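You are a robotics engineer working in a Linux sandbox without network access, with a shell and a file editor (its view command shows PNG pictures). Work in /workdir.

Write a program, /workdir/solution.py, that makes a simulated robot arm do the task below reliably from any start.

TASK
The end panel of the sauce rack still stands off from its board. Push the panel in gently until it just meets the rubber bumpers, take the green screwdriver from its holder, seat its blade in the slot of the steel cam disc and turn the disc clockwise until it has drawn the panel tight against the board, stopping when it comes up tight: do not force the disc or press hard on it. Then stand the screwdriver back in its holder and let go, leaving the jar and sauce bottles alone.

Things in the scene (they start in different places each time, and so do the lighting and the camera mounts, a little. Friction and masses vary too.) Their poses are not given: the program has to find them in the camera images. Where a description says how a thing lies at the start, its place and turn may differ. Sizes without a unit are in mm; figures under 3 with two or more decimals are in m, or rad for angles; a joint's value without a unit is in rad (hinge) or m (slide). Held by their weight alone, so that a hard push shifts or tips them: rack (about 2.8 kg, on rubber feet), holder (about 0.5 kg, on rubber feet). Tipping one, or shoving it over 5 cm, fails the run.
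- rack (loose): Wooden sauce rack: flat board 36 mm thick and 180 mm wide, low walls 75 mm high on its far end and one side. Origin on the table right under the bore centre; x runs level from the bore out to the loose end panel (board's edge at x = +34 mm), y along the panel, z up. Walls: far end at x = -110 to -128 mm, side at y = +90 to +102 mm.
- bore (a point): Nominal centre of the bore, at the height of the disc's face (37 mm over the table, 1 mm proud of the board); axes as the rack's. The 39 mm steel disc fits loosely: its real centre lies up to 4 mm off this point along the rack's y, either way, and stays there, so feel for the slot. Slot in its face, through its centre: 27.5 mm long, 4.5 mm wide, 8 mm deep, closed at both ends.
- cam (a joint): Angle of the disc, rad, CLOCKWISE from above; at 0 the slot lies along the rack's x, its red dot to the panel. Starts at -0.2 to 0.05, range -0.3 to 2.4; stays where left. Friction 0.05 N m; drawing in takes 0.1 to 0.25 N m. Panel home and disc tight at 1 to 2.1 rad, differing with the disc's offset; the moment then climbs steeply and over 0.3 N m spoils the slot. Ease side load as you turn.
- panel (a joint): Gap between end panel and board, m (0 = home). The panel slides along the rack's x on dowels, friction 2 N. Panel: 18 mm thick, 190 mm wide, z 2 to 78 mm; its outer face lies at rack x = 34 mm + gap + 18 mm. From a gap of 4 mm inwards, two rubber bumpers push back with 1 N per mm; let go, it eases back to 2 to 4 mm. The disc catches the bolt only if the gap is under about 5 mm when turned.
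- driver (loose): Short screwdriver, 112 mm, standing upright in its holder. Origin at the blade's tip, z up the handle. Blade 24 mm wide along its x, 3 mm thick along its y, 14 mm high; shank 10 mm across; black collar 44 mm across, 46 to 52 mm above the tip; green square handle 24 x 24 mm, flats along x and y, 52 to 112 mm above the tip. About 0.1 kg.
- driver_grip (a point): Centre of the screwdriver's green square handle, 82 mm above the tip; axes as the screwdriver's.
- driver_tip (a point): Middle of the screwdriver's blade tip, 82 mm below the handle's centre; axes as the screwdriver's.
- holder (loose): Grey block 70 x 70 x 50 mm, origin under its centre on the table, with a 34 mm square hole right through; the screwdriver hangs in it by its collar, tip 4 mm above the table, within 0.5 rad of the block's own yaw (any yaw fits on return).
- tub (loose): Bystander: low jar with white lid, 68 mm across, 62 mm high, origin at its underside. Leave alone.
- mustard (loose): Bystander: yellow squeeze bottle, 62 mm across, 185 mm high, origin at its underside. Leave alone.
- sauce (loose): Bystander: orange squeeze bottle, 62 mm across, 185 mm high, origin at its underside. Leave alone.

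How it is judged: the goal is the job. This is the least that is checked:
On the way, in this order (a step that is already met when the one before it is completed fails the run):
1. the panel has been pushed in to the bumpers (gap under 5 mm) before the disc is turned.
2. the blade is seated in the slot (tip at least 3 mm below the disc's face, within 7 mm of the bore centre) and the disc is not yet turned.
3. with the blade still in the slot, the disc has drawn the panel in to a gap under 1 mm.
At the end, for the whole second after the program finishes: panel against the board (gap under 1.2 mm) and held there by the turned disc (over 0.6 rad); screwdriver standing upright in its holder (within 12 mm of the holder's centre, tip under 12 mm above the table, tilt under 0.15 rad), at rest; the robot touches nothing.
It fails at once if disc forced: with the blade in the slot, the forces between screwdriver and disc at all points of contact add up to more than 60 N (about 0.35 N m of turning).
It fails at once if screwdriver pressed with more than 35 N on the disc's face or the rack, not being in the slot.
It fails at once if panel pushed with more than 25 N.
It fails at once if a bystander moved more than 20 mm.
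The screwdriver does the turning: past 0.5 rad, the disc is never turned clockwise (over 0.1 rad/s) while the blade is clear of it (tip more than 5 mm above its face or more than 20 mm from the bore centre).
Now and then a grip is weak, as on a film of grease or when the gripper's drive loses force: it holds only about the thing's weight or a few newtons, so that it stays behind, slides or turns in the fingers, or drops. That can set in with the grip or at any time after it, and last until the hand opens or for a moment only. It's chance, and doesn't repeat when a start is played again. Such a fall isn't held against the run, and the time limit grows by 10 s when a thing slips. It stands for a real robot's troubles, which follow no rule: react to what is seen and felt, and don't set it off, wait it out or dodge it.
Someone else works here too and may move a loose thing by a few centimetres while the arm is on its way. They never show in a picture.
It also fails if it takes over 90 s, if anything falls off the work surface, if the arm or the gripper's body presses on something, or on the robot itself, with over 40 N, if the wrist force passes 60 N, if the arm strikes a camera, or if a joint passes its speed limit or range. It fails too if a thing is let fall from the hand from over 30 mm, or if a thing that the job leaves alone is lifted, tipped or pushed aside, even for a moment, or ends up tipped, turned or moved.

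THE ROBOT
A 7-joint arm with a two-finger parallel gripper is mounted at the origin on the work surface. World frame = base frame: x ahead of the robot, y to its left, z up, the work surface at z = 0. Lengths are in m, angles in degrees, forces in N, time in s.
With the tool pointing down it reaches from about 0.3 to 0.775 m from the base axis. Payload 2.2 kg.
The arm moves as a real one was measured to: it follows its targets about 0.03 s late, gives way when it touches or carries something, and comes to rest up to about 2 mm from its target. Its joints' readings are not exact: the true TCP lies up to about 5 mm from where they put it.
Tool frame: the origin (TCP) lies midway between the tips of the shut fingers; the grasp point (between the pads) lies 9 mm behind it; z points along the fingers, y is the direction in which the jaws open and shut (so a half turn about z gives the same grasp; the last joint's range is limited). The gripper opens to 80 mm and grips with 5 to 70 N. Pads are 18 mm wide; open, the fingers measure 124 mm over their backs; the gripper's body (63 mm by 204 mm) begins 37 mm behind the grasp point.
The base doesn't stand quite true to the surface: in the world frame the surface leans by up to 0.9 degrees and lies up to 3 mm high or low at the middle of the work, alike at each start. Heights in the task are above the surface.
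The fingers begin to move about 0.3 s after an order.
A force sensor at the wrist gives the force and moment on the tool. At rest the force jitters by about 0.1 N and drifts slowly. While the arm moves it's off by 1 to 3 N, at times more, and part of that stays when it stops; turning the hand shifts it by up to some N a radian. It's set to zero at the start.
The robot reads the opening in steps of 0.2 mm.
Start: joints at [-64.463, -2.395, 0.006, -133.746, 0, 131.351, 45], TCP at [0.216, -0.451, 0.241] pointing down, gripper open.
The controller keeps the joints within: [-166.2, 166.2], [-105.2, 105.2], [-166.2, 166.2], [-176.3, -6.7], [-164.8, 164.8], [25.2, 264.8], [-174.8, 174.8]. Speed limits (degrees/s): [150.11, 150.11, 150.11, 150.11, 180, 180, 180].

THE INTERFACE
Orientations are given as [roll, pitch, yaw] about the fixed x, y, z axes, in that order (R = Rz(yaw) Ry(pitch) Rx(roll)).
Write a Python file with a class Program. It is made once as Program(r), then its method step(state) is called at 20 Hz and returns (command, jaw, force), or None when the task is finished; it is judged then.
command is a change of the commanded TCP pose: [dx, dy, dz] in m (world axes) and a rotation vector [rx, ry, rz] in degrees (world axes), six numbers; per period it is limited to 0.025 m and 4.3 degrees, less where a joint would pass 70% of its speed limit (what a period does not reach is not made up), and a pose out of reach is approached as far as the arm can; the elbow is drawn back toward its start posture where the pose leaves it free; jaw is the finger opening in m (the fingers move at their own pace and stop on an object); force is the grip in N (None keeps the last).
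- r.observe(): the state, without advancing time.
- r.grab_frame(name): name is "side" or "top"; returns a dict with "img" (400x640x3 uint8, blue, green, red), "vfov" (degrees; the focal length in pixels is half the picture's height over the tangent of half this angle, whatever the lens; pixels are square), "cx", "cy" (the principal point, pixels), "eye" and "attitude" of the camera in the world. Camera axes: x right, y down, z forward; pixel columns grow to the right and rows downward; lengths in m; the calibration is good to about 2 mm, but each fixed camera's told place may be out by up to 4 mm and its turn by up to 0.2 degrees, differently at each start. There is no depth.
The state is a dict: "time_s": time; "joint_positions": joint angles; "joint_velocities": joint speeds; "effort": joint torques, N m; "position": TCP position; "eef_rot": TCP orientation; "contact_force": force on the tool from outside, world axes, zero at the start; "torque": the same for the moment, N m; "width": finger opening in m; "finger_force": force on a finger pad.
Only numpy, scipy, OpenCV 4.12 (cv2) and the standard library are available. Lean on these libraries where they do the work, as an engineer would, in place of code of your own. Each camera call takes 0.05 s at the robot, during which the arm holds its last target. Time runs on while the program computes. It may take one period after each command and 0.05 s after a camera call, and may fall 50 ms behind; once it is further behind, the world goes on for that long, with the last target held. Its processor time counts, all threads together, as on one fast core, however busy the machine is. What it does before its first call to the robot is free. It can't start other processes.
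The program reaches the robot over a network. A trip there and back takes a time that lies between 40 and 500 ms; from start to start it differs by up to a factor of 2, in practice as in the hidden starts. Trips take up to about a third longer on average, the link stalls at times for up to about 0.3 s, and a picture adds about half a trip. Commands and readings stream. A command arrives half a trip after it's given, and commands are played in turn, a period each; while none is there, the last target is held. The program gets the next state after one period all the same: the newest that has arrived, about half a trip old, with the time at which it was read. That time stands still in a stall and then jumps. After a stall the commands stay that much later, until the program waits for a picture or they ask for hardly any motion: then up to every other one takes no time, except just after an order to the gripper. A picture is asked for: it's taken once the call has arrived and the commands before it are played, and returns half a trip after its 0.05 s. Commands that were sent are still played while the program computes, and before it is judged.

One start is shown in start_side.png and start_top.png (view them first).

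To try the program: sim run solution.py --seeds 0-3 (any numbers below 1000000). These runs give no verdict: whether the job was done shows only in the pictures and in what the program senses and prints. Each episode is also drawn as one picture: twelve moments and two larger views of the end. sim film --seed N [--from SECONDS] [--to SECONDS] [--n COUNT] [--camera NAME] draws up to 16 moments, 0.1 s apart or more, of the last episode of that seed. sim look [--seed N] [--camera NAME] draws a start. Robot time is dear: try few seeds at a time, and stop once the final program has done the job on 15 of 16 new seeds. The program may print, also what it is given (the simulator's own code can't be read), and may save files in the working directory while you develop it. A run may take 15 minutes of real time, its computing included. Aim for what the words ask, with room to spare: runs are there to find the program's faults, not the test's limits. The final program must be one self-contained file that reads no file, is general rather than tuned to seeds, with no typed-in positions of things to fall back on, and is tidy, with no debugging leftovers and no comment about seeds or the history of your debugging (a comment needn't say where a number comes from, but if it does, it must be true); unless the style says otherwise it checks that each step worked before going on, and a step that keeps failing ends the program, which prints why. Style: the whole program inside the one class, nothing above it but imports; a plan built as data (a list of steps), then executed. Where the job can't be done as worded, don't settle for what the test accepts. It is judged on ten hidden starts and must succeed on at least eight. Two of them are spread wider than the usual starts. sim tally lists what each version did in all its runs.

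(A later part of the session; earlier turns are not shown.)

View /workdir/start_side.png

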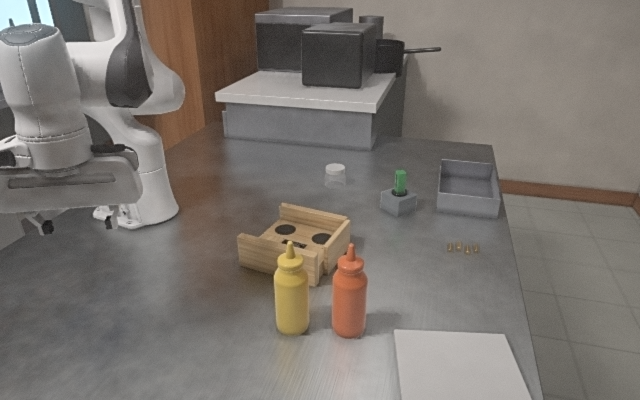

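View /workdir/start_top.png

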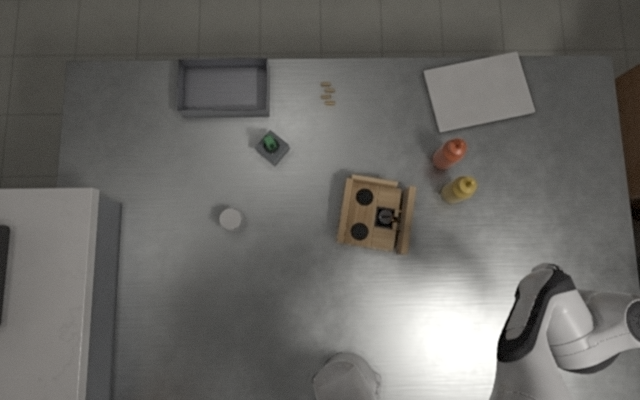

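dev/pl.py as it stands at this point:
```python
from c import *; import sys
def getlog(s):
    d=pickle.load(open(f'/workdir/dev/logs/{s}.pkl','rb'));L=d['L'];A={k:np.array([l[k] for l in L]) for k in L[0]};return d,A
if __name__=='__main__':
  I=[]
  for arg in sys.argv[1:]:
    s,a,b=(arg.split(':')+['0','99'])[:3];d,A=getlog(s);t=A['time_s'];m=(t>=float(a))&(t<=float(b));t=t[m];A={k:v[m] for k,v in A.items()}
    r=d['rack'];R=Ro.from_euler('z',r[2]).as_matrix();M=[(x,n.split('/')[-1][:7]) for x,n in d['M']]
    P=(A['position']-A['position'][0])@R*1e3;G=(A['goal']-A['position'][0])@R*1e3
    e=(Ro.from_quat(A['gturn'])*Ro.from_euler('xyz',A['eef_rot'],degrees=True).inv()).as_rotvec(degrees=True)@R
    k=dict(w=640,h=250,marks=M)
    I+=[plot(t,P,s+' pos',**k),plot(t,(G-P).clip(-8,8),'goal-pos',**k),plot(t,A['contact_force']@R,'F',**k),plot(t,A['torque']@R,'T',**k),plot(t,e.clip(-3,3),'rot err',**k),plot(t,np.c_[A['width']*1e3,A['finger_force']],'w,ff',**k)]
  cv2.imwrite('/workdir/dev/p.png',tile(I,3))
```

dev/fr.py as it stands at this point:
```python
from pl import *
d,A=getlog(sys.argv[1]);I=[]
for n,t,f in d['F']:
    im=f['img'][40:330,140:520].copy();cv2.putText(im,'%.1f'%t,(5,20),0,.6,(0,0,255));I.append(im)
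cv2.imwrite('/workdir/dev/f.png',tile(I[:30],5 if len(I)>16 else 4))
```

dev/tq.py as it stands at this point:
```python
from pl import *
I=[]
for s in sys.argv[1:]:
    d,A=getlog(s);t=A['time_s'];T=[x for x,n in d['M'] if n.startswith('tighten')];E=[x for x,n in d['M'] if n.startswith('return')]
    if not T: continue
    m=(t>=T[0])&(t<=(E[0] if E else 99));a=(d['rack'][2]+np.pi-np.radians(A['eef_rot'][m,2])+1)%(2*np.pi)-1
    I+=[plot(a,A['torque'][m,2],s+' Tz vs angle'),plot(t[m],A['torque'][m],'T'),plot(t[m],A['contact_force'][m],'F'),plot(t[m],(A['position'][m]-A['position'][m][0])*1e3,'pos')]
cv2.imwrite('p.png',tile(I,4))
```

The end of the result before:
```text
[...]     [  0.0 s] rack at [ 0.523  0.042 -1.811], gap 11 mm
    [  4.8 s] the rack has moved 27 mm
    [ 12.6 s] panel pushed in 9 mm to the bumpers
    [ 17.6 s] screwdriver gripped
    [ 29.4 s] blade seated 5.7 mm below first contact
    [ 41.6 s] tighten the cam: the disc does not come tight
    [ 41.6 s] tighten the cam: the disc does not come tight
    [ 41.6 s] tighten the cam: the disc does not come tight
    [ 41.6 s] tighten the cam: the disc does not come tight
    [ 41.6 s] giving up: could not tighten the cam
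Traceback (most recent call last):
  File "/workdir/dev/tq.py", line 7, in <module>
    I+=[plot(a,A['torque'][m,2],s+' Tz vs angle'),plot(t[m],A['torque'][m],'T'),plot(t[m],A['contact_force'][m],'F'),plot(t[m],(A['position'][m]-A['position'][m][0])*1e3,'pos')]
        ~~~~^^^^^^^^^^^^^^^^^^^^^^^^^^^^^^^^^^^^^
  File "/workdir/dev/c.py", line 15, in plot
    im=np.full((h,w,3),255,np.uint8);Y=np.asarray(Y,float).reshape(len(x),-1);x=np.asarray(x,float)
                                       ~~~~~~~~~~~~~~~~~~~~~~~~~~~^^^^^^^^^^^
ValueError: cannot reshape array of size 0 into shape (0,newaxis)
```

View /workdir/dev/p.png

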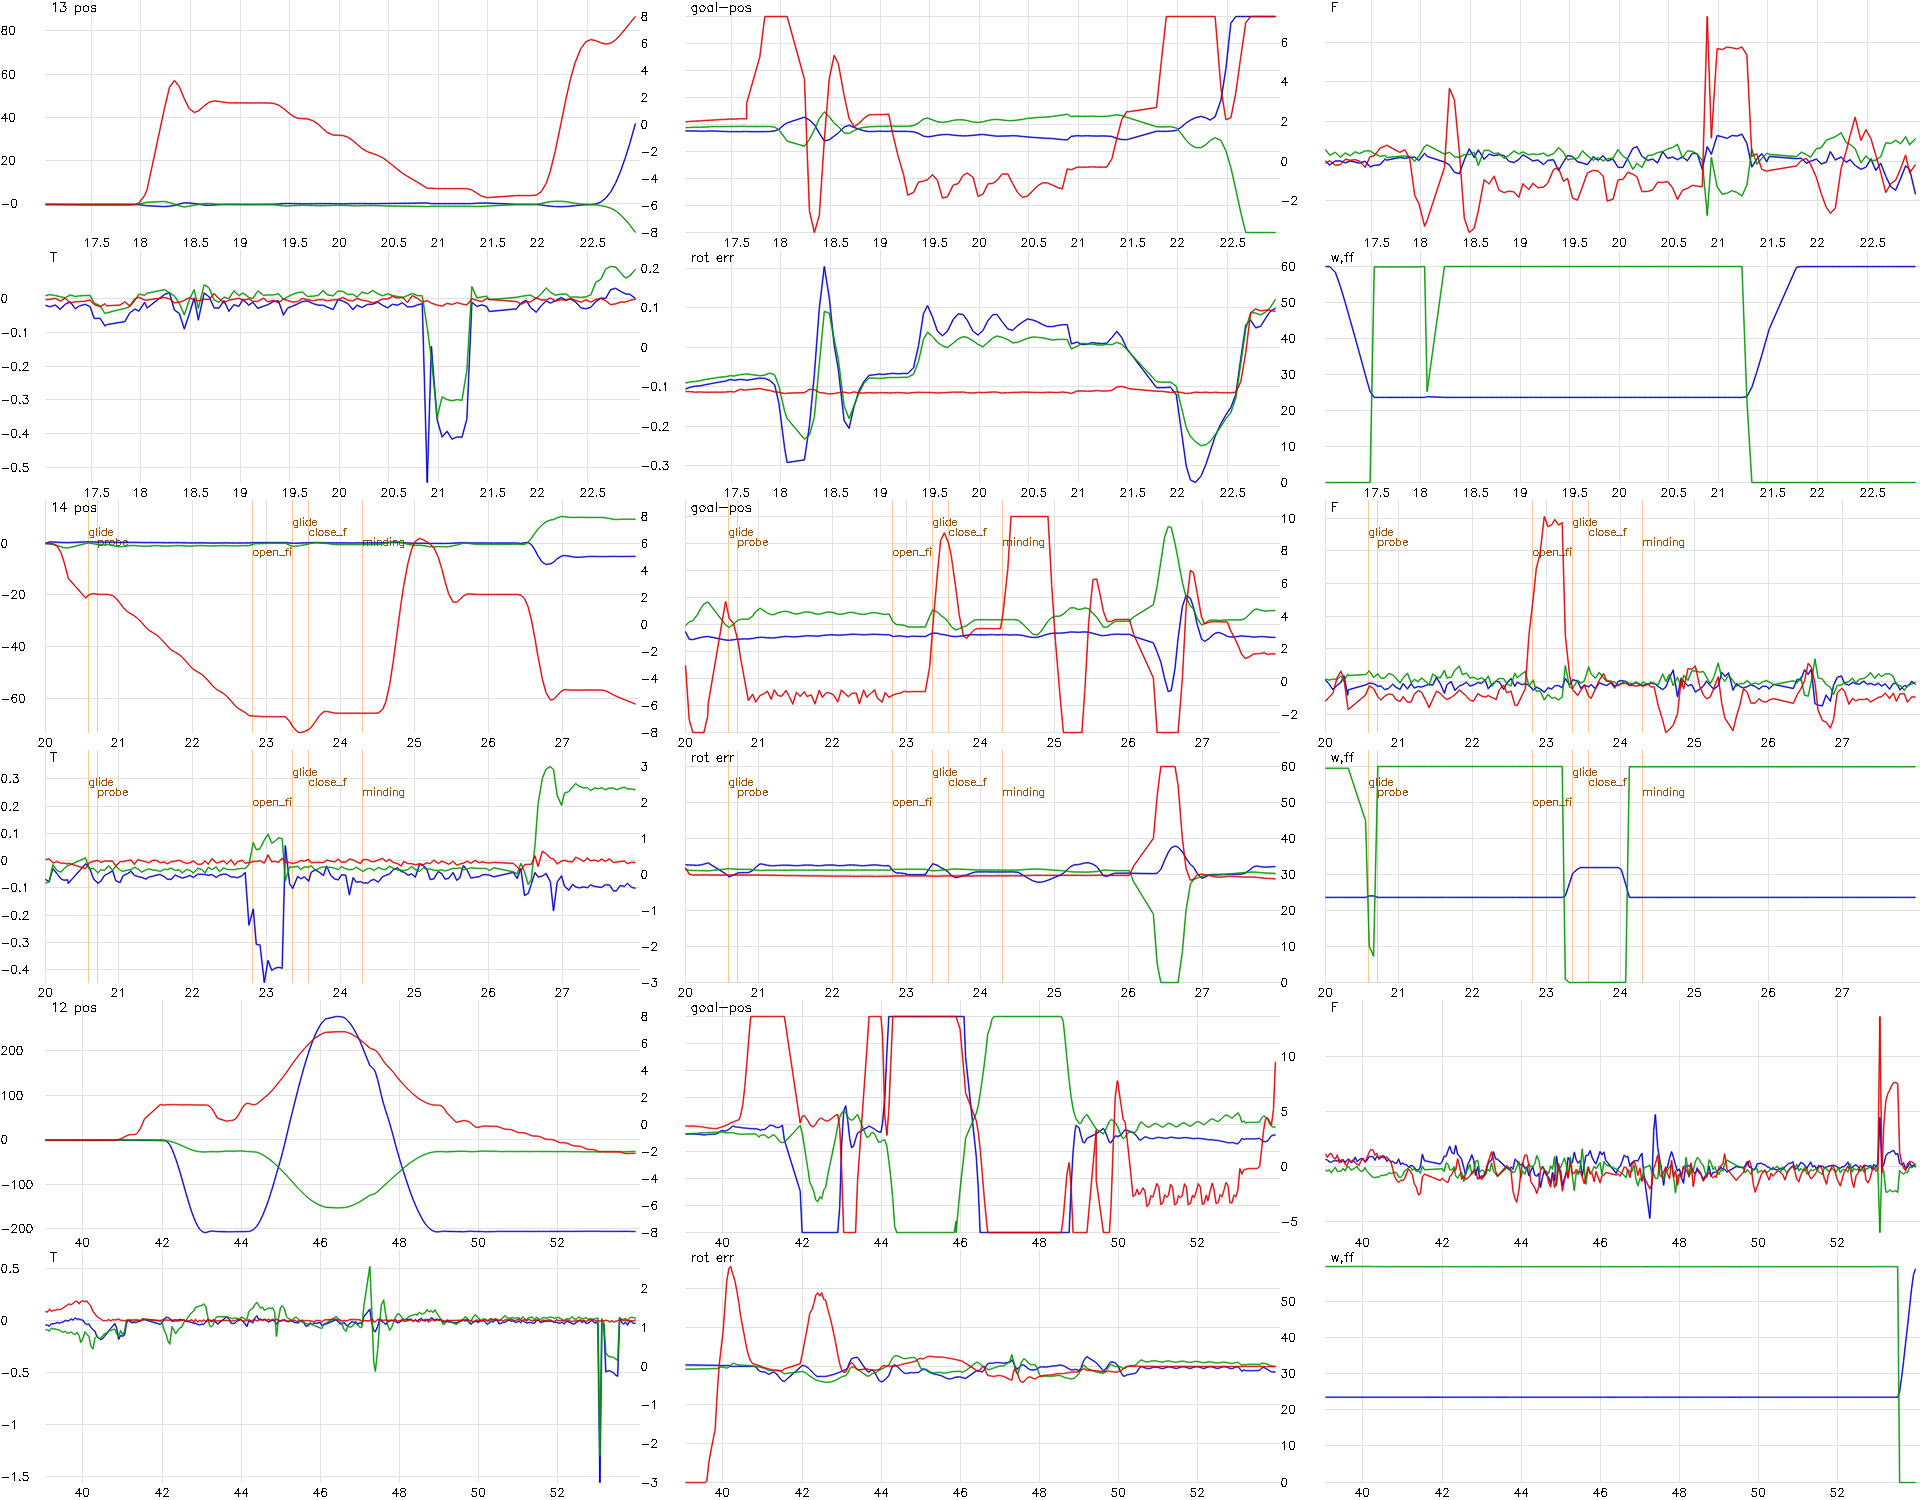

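```bash
cd /workdir/dev; sed -i "s/E=\[x for x,n in d\['M'\] if n.startswith('return')\]/E=[x+.7 for x,n in d['M'] if n.startswith('return') and T and x>T[0]]/" tq.py; python3 tq.py 20 22 23; cp p.png p2.png; python3 pl.py 23:22:31 22:43:54 21:45:53; python3 fr.py 23; cp f.png f1.png; python3 fr.py 21; cp f.png f2.png; python3 fr.py 22
```

View /workdir/dev/p.png

View /workdir/dev/p2.png

View /workdir/dev/f1.png

View /workdir/dev/f2.png

View /workdir/dev/f.png

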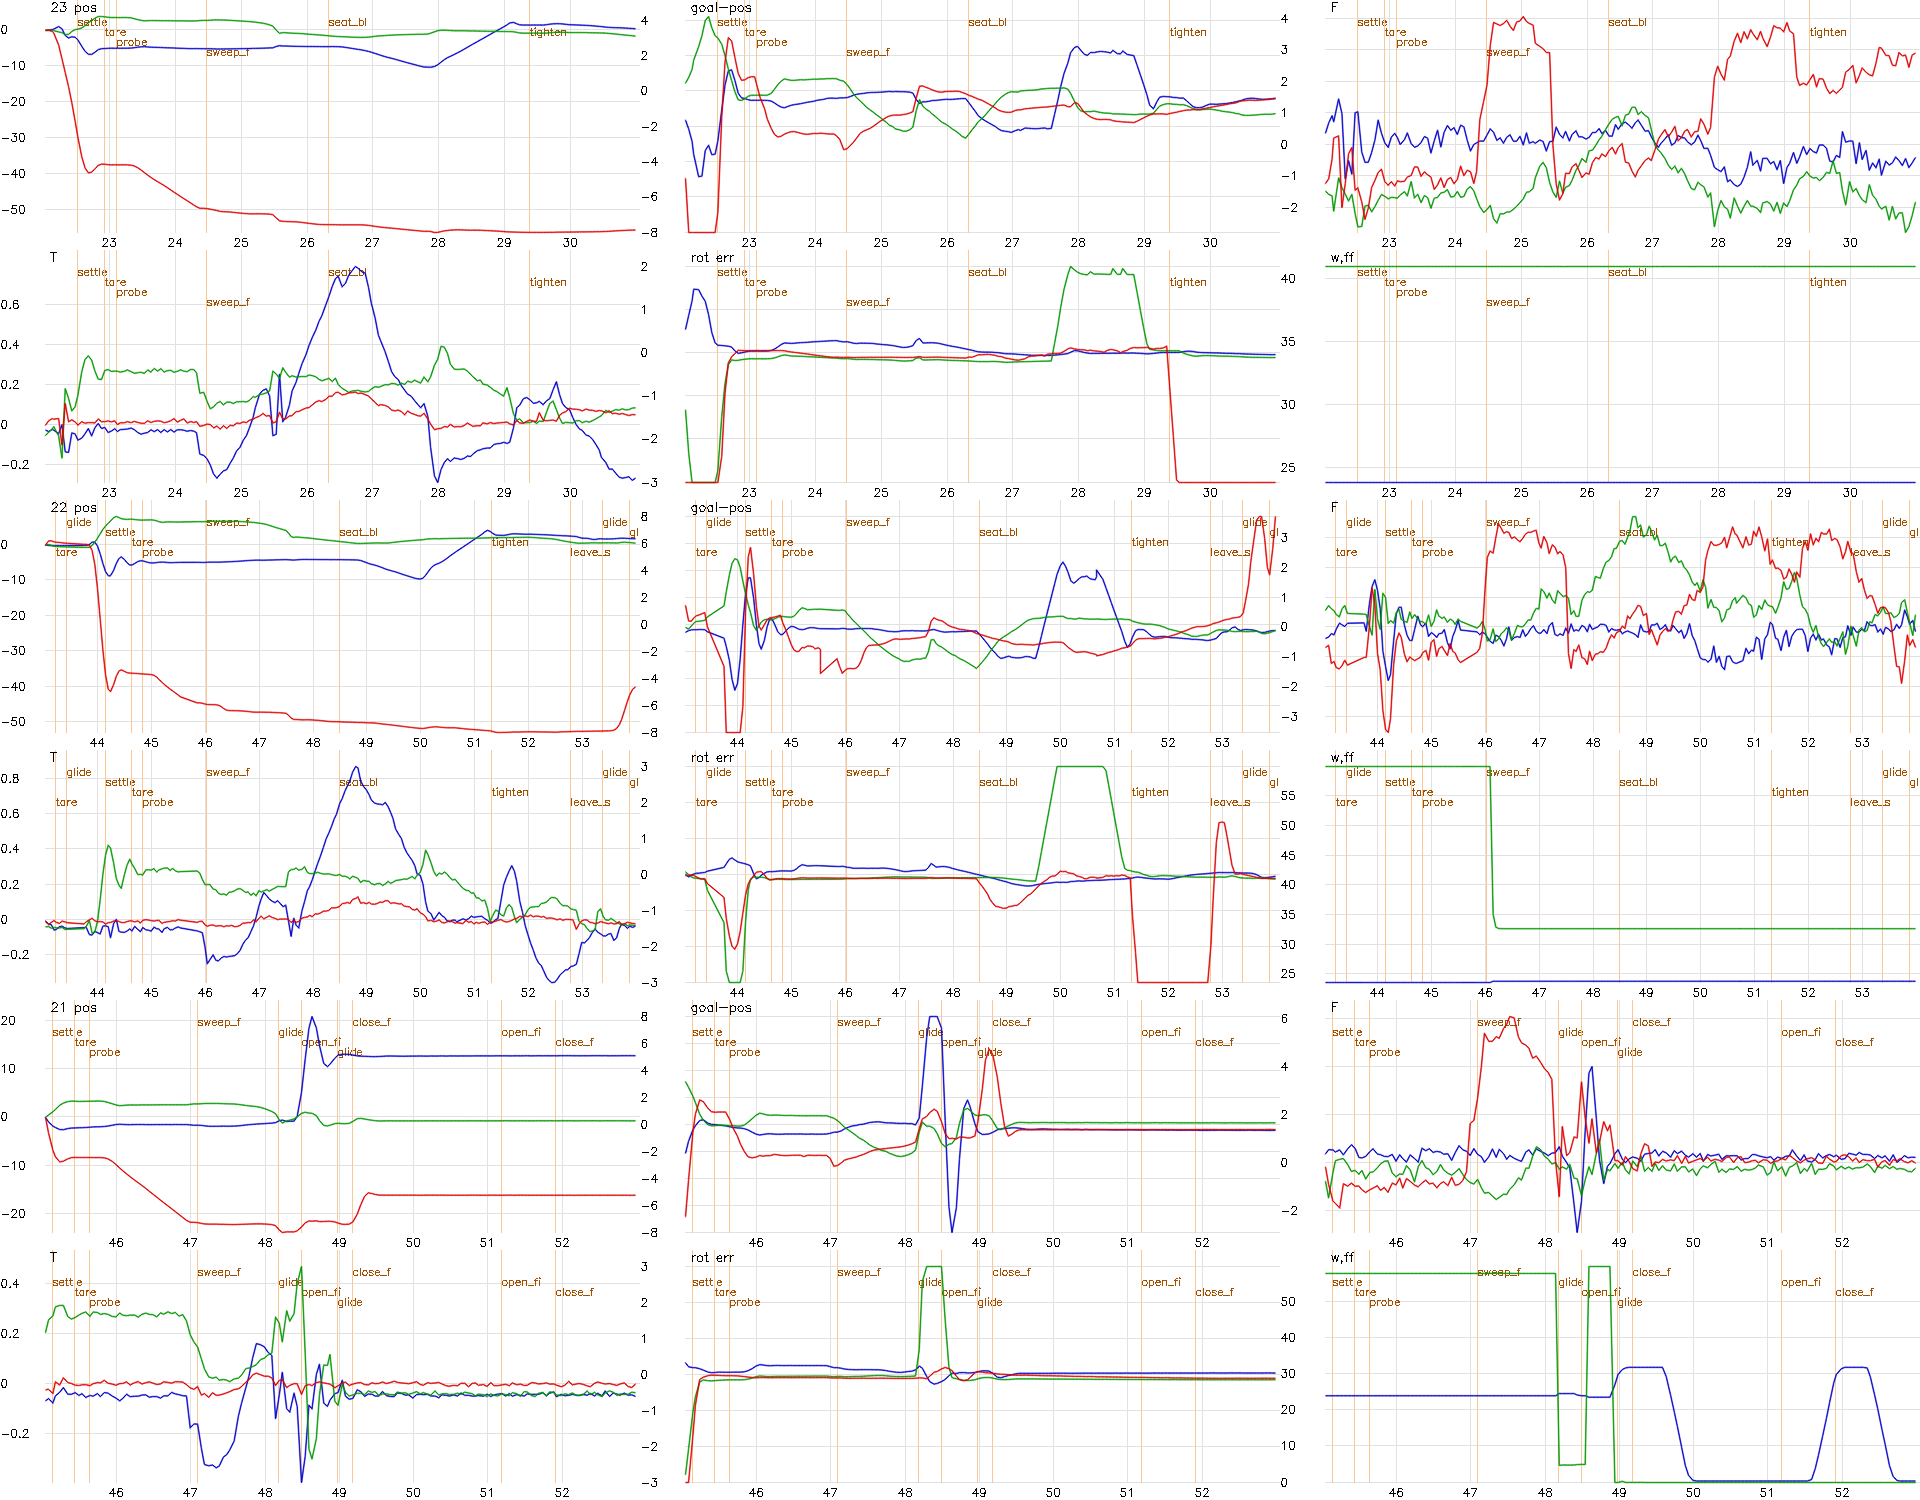

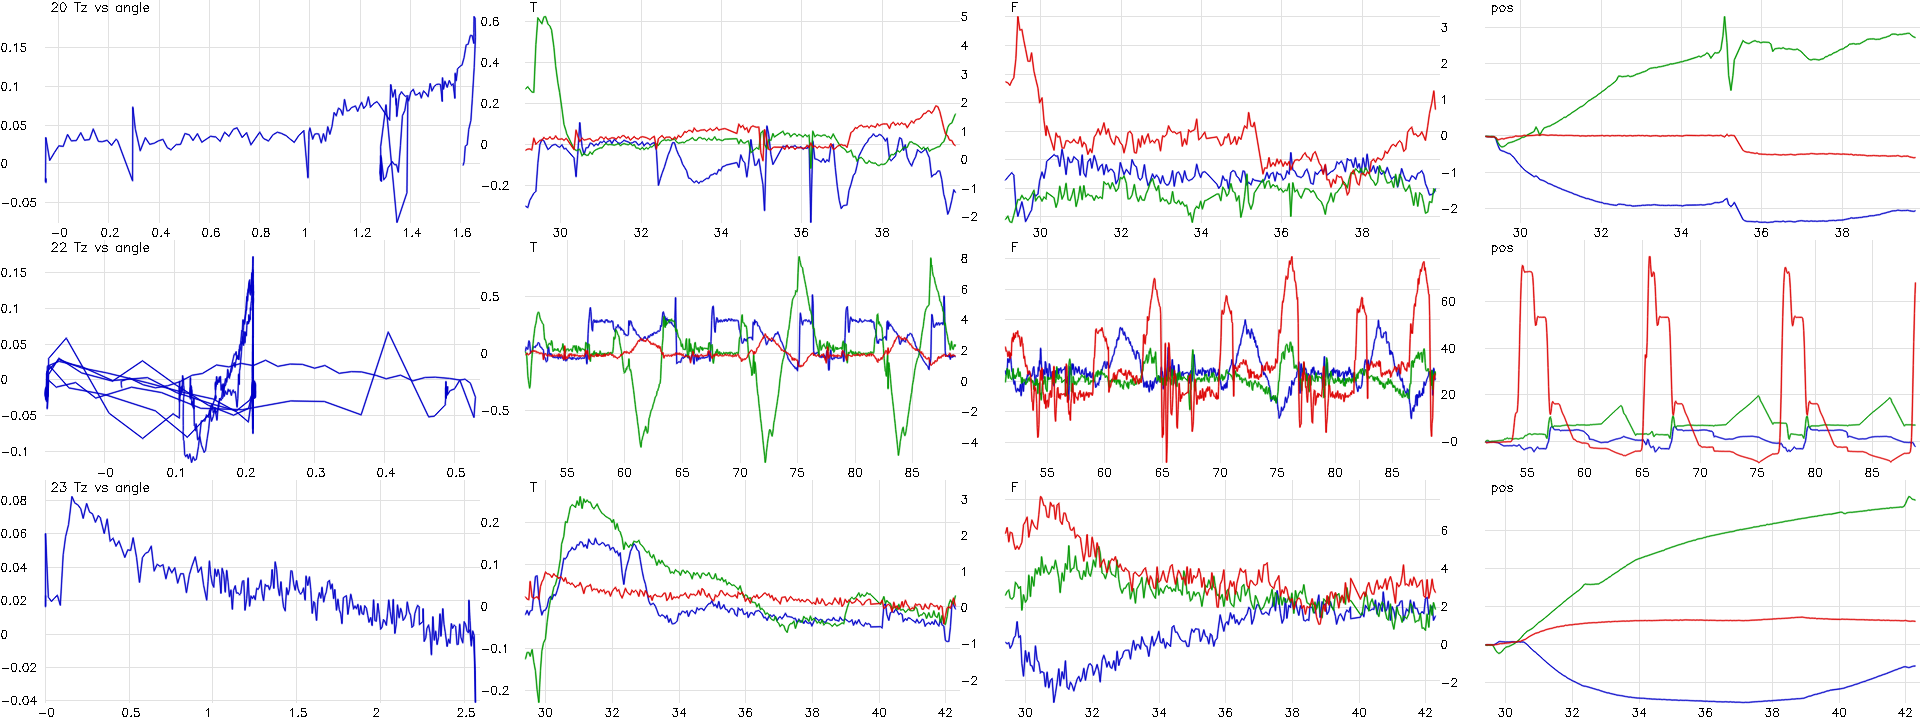

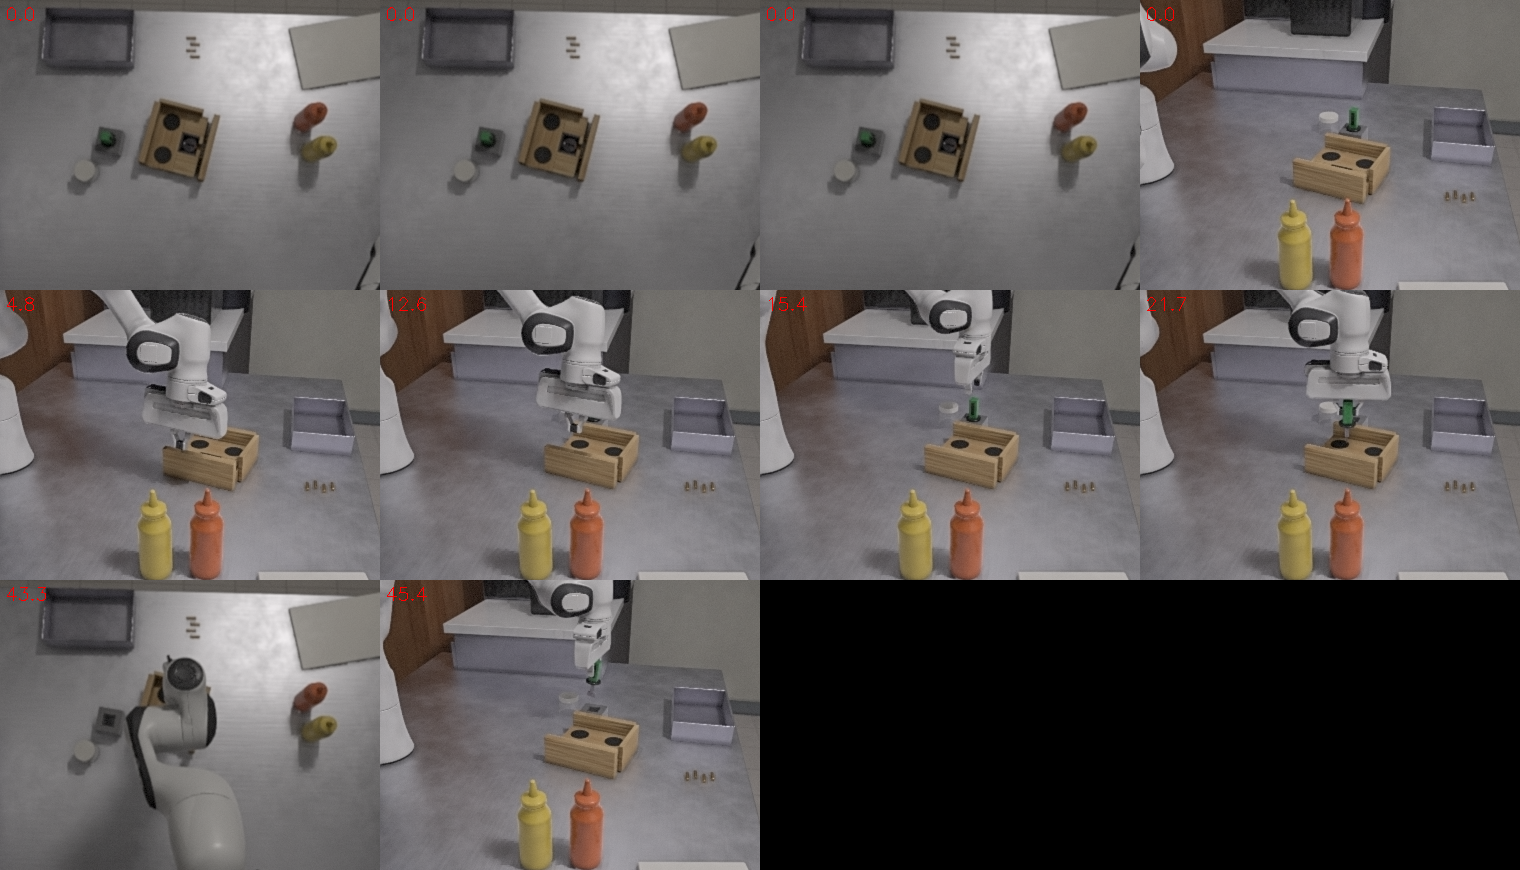

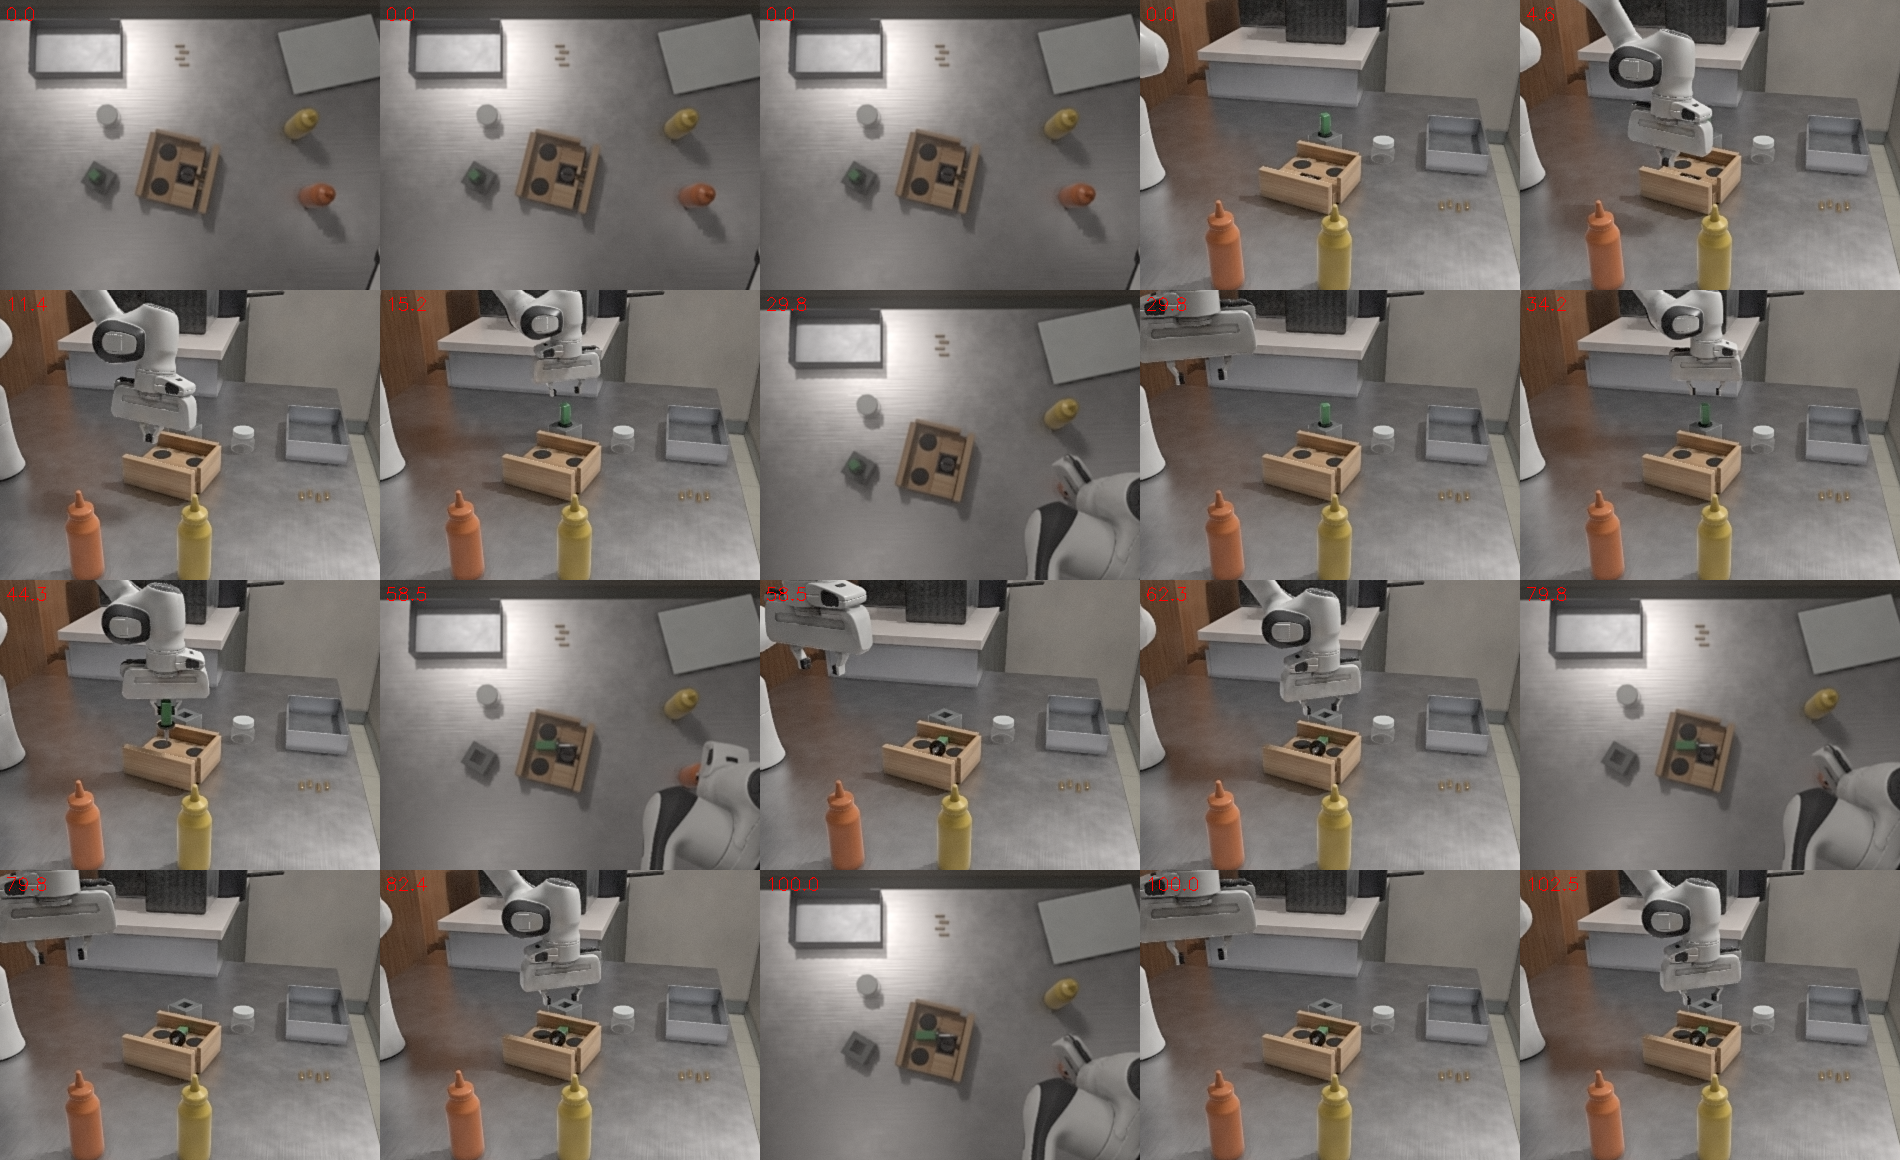

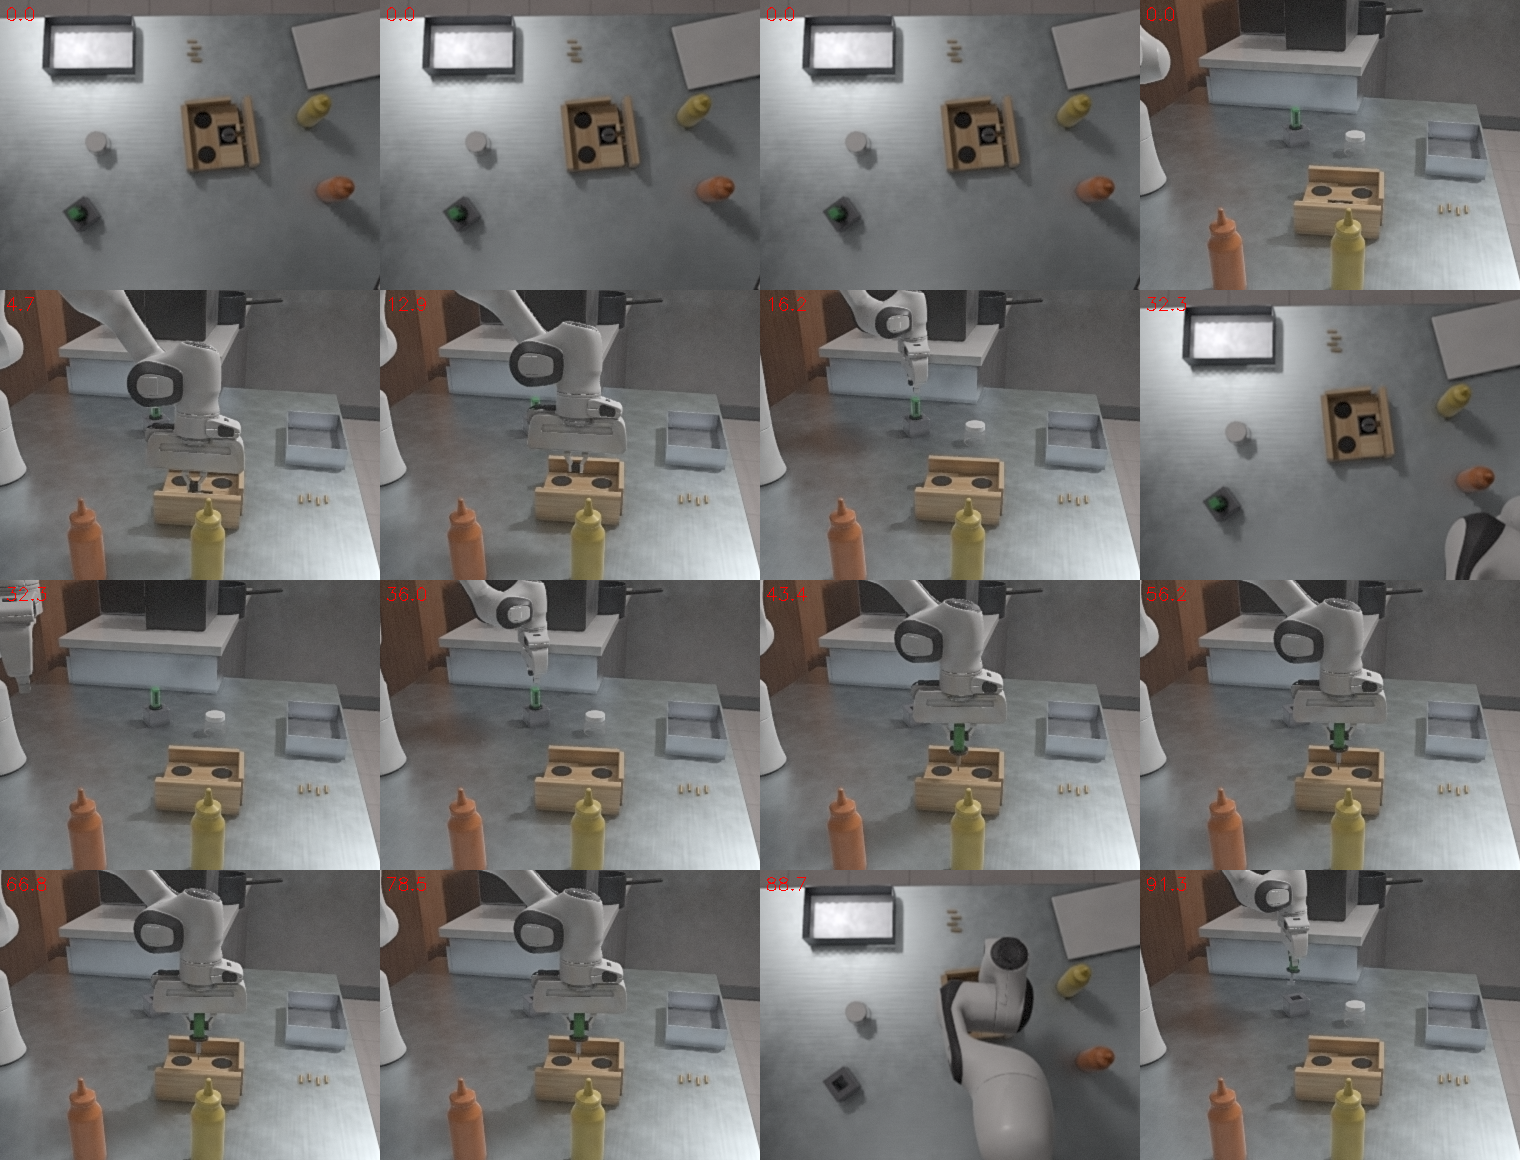

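```bash
cd /workdir/dev; python3 - <<'E'
from pl import *
import itertools
for s in list(range(18))+[20,21,22,23]:
    d,A=getlog(s);t=A['time_s'];f=A['finger_force'];w=A['width']
    m=(A['jaw']==0)&(w>.02)&(w<.031)&(f>1);o=[]
    for k,g in itertools.groupby(range(len(t)),key=lambda i:m[i]):
        g=list(g)
        if k and len(g)>2: g=g[1:];o.append('%.1f-%.1f f %.1f..%.1f (first %.1f, min@%.1f) w %.1f..%.1f'%(t[g[0]],t[g[-1]],f[g].min(),f[g].max(),f[g[0]],t[g][f[g].argmin()],w[g].min()*1e3,w[g].max()*1e3))
    print(s,' | '.join(o))
E
```

```text
0 16.7-55.9 f 58.7..59.1 (first 59.0, min@45.3) w 24.0..24.0
1 18.7-51.4 f 59.7..59.8 (first 59.7, min@27.6) w 23.6..23.6
2 16.6-52.7 f 60.0..60.0 (first 60.0, min@23.3) w 23.6..23.6
3 18.4-57.1 f 58.9..59.3 (first 59.0, min@30.5) w 23.8..23.8
4 16.0-45.1 f 58.1..58.6 (first 58.5, min@38.8) w 24.2..24.2
5 17.9-18.2 f 5.6..54.6 (first 54.6, min@18.2) w 23.8..27.7 | 19.6-51.0 f 60.0..60.0 (first 60.0, min@23.3) w 23.6..23.6
6 17.9-48.3 f 59.9..60.0 (first 59.9, min@26.0) w 23.6..23.6
7 17.0-48.3 f 59.8..59.9 (first 59.9, min@29.5) w 23.6..23.6
8 17.8-46.2 f 60.0..60.0 (first 60.0, min@26.4) w 23.6..23.6
9 17.5-46.0 f 58.9..59.1 (first 59.1, min@39.2) w 23.8..23.8
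10 17.4-46.2 f 59.5..59.7 (first 59.6, min@25.8) w 23.6..23.6
11 17.7-18.8 f 4.8..60.0 (first 60.0, min@18.3) w 23.6..24.0 | 20.8-51.2 f 60.0..60.0 (first 60.0, min@29.1) w 23.6..23.6
12 17.7-53.0 f 59.8..59.9 (first 59.8, min@26.3) w 23.6..23.6
13 17.6-20.8 f 25.3..60.0 (first 59.9, min@18.1) w 23.6..23.8 | 31.0-31.1 f 58.7..58.7 (first 58.7, min@31.1) w 23.8..23.8 | 32.5-63.5 f 60.0..60.0 (first 60.0, min@44.1) w 23.6..23.6
14 16.8-22.8 f 7.4..60.0 (first 59.5, min@20.6) w 23.6..24.0 | 24.2-51.3 f 59.9..60.0 (first 59.9, min@44.9) w 23.6..23.6
15 17.9-47.5 f 59.1..59.4 (first 59.1, min@26.4) w 23.8..23.8
16 16.9-44.6 f 59.0..59.3 (first 59.3, min@37.6) w 23.8..23.8
17 18.1-45.0 f 59.5..59.7 (first 59.5, min@29.8) w 23.6..23.8
20 16.9-34.8 f 5.0..60.0 (first 59.9, min@34.7) w 23.6..24.0 | 36.3-46.6 f 59.9..59.9 (first 59.9, min@36.3) w 23.6..23.6
21 17.2-17.5 f 8.2..56.7 (first 56.7, min@17.5) w 23.8..25.7 | 18.8-18.9 f 60.0..60.0 (first 60.0, min@18.9) w 23.6..23.6 | 20.2-26.2 f 7.2..60.0 (first 60.0, min@21.3) w 23.6..24.0 | 36.1-36.2 f 54.2..54.2 (first 54.2, min@36.2) w 28.1..28.1 | 37.8-37.9 f 60.0..60.0 (first 60.0, min@37.9) w 30.5..30.7 | 39.5-39.6 f 55.6..55.6 (first 55.6, min@39.6) w 26.7..26.7 | 41.3-48.4 f 4.7..57.9 (first 57.9, min@48.2) w 24.0..24.6
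22 18.1-28.1 f 4.9..59.5 (first 59.5, min@20.2) w 23.6..24.4 | 37.9-38.0 f 33.7..59.8 (first 59.8, min@38.0) w 23.6..23.8 | 39.3-93.3 f 32.7..60.0 (first 60.0, min@48.9) w 23.6..23.8
23 17.4-47.8 f 41.0..60.1 (first 59.2, min@26.5) w 23.6..23.8
```

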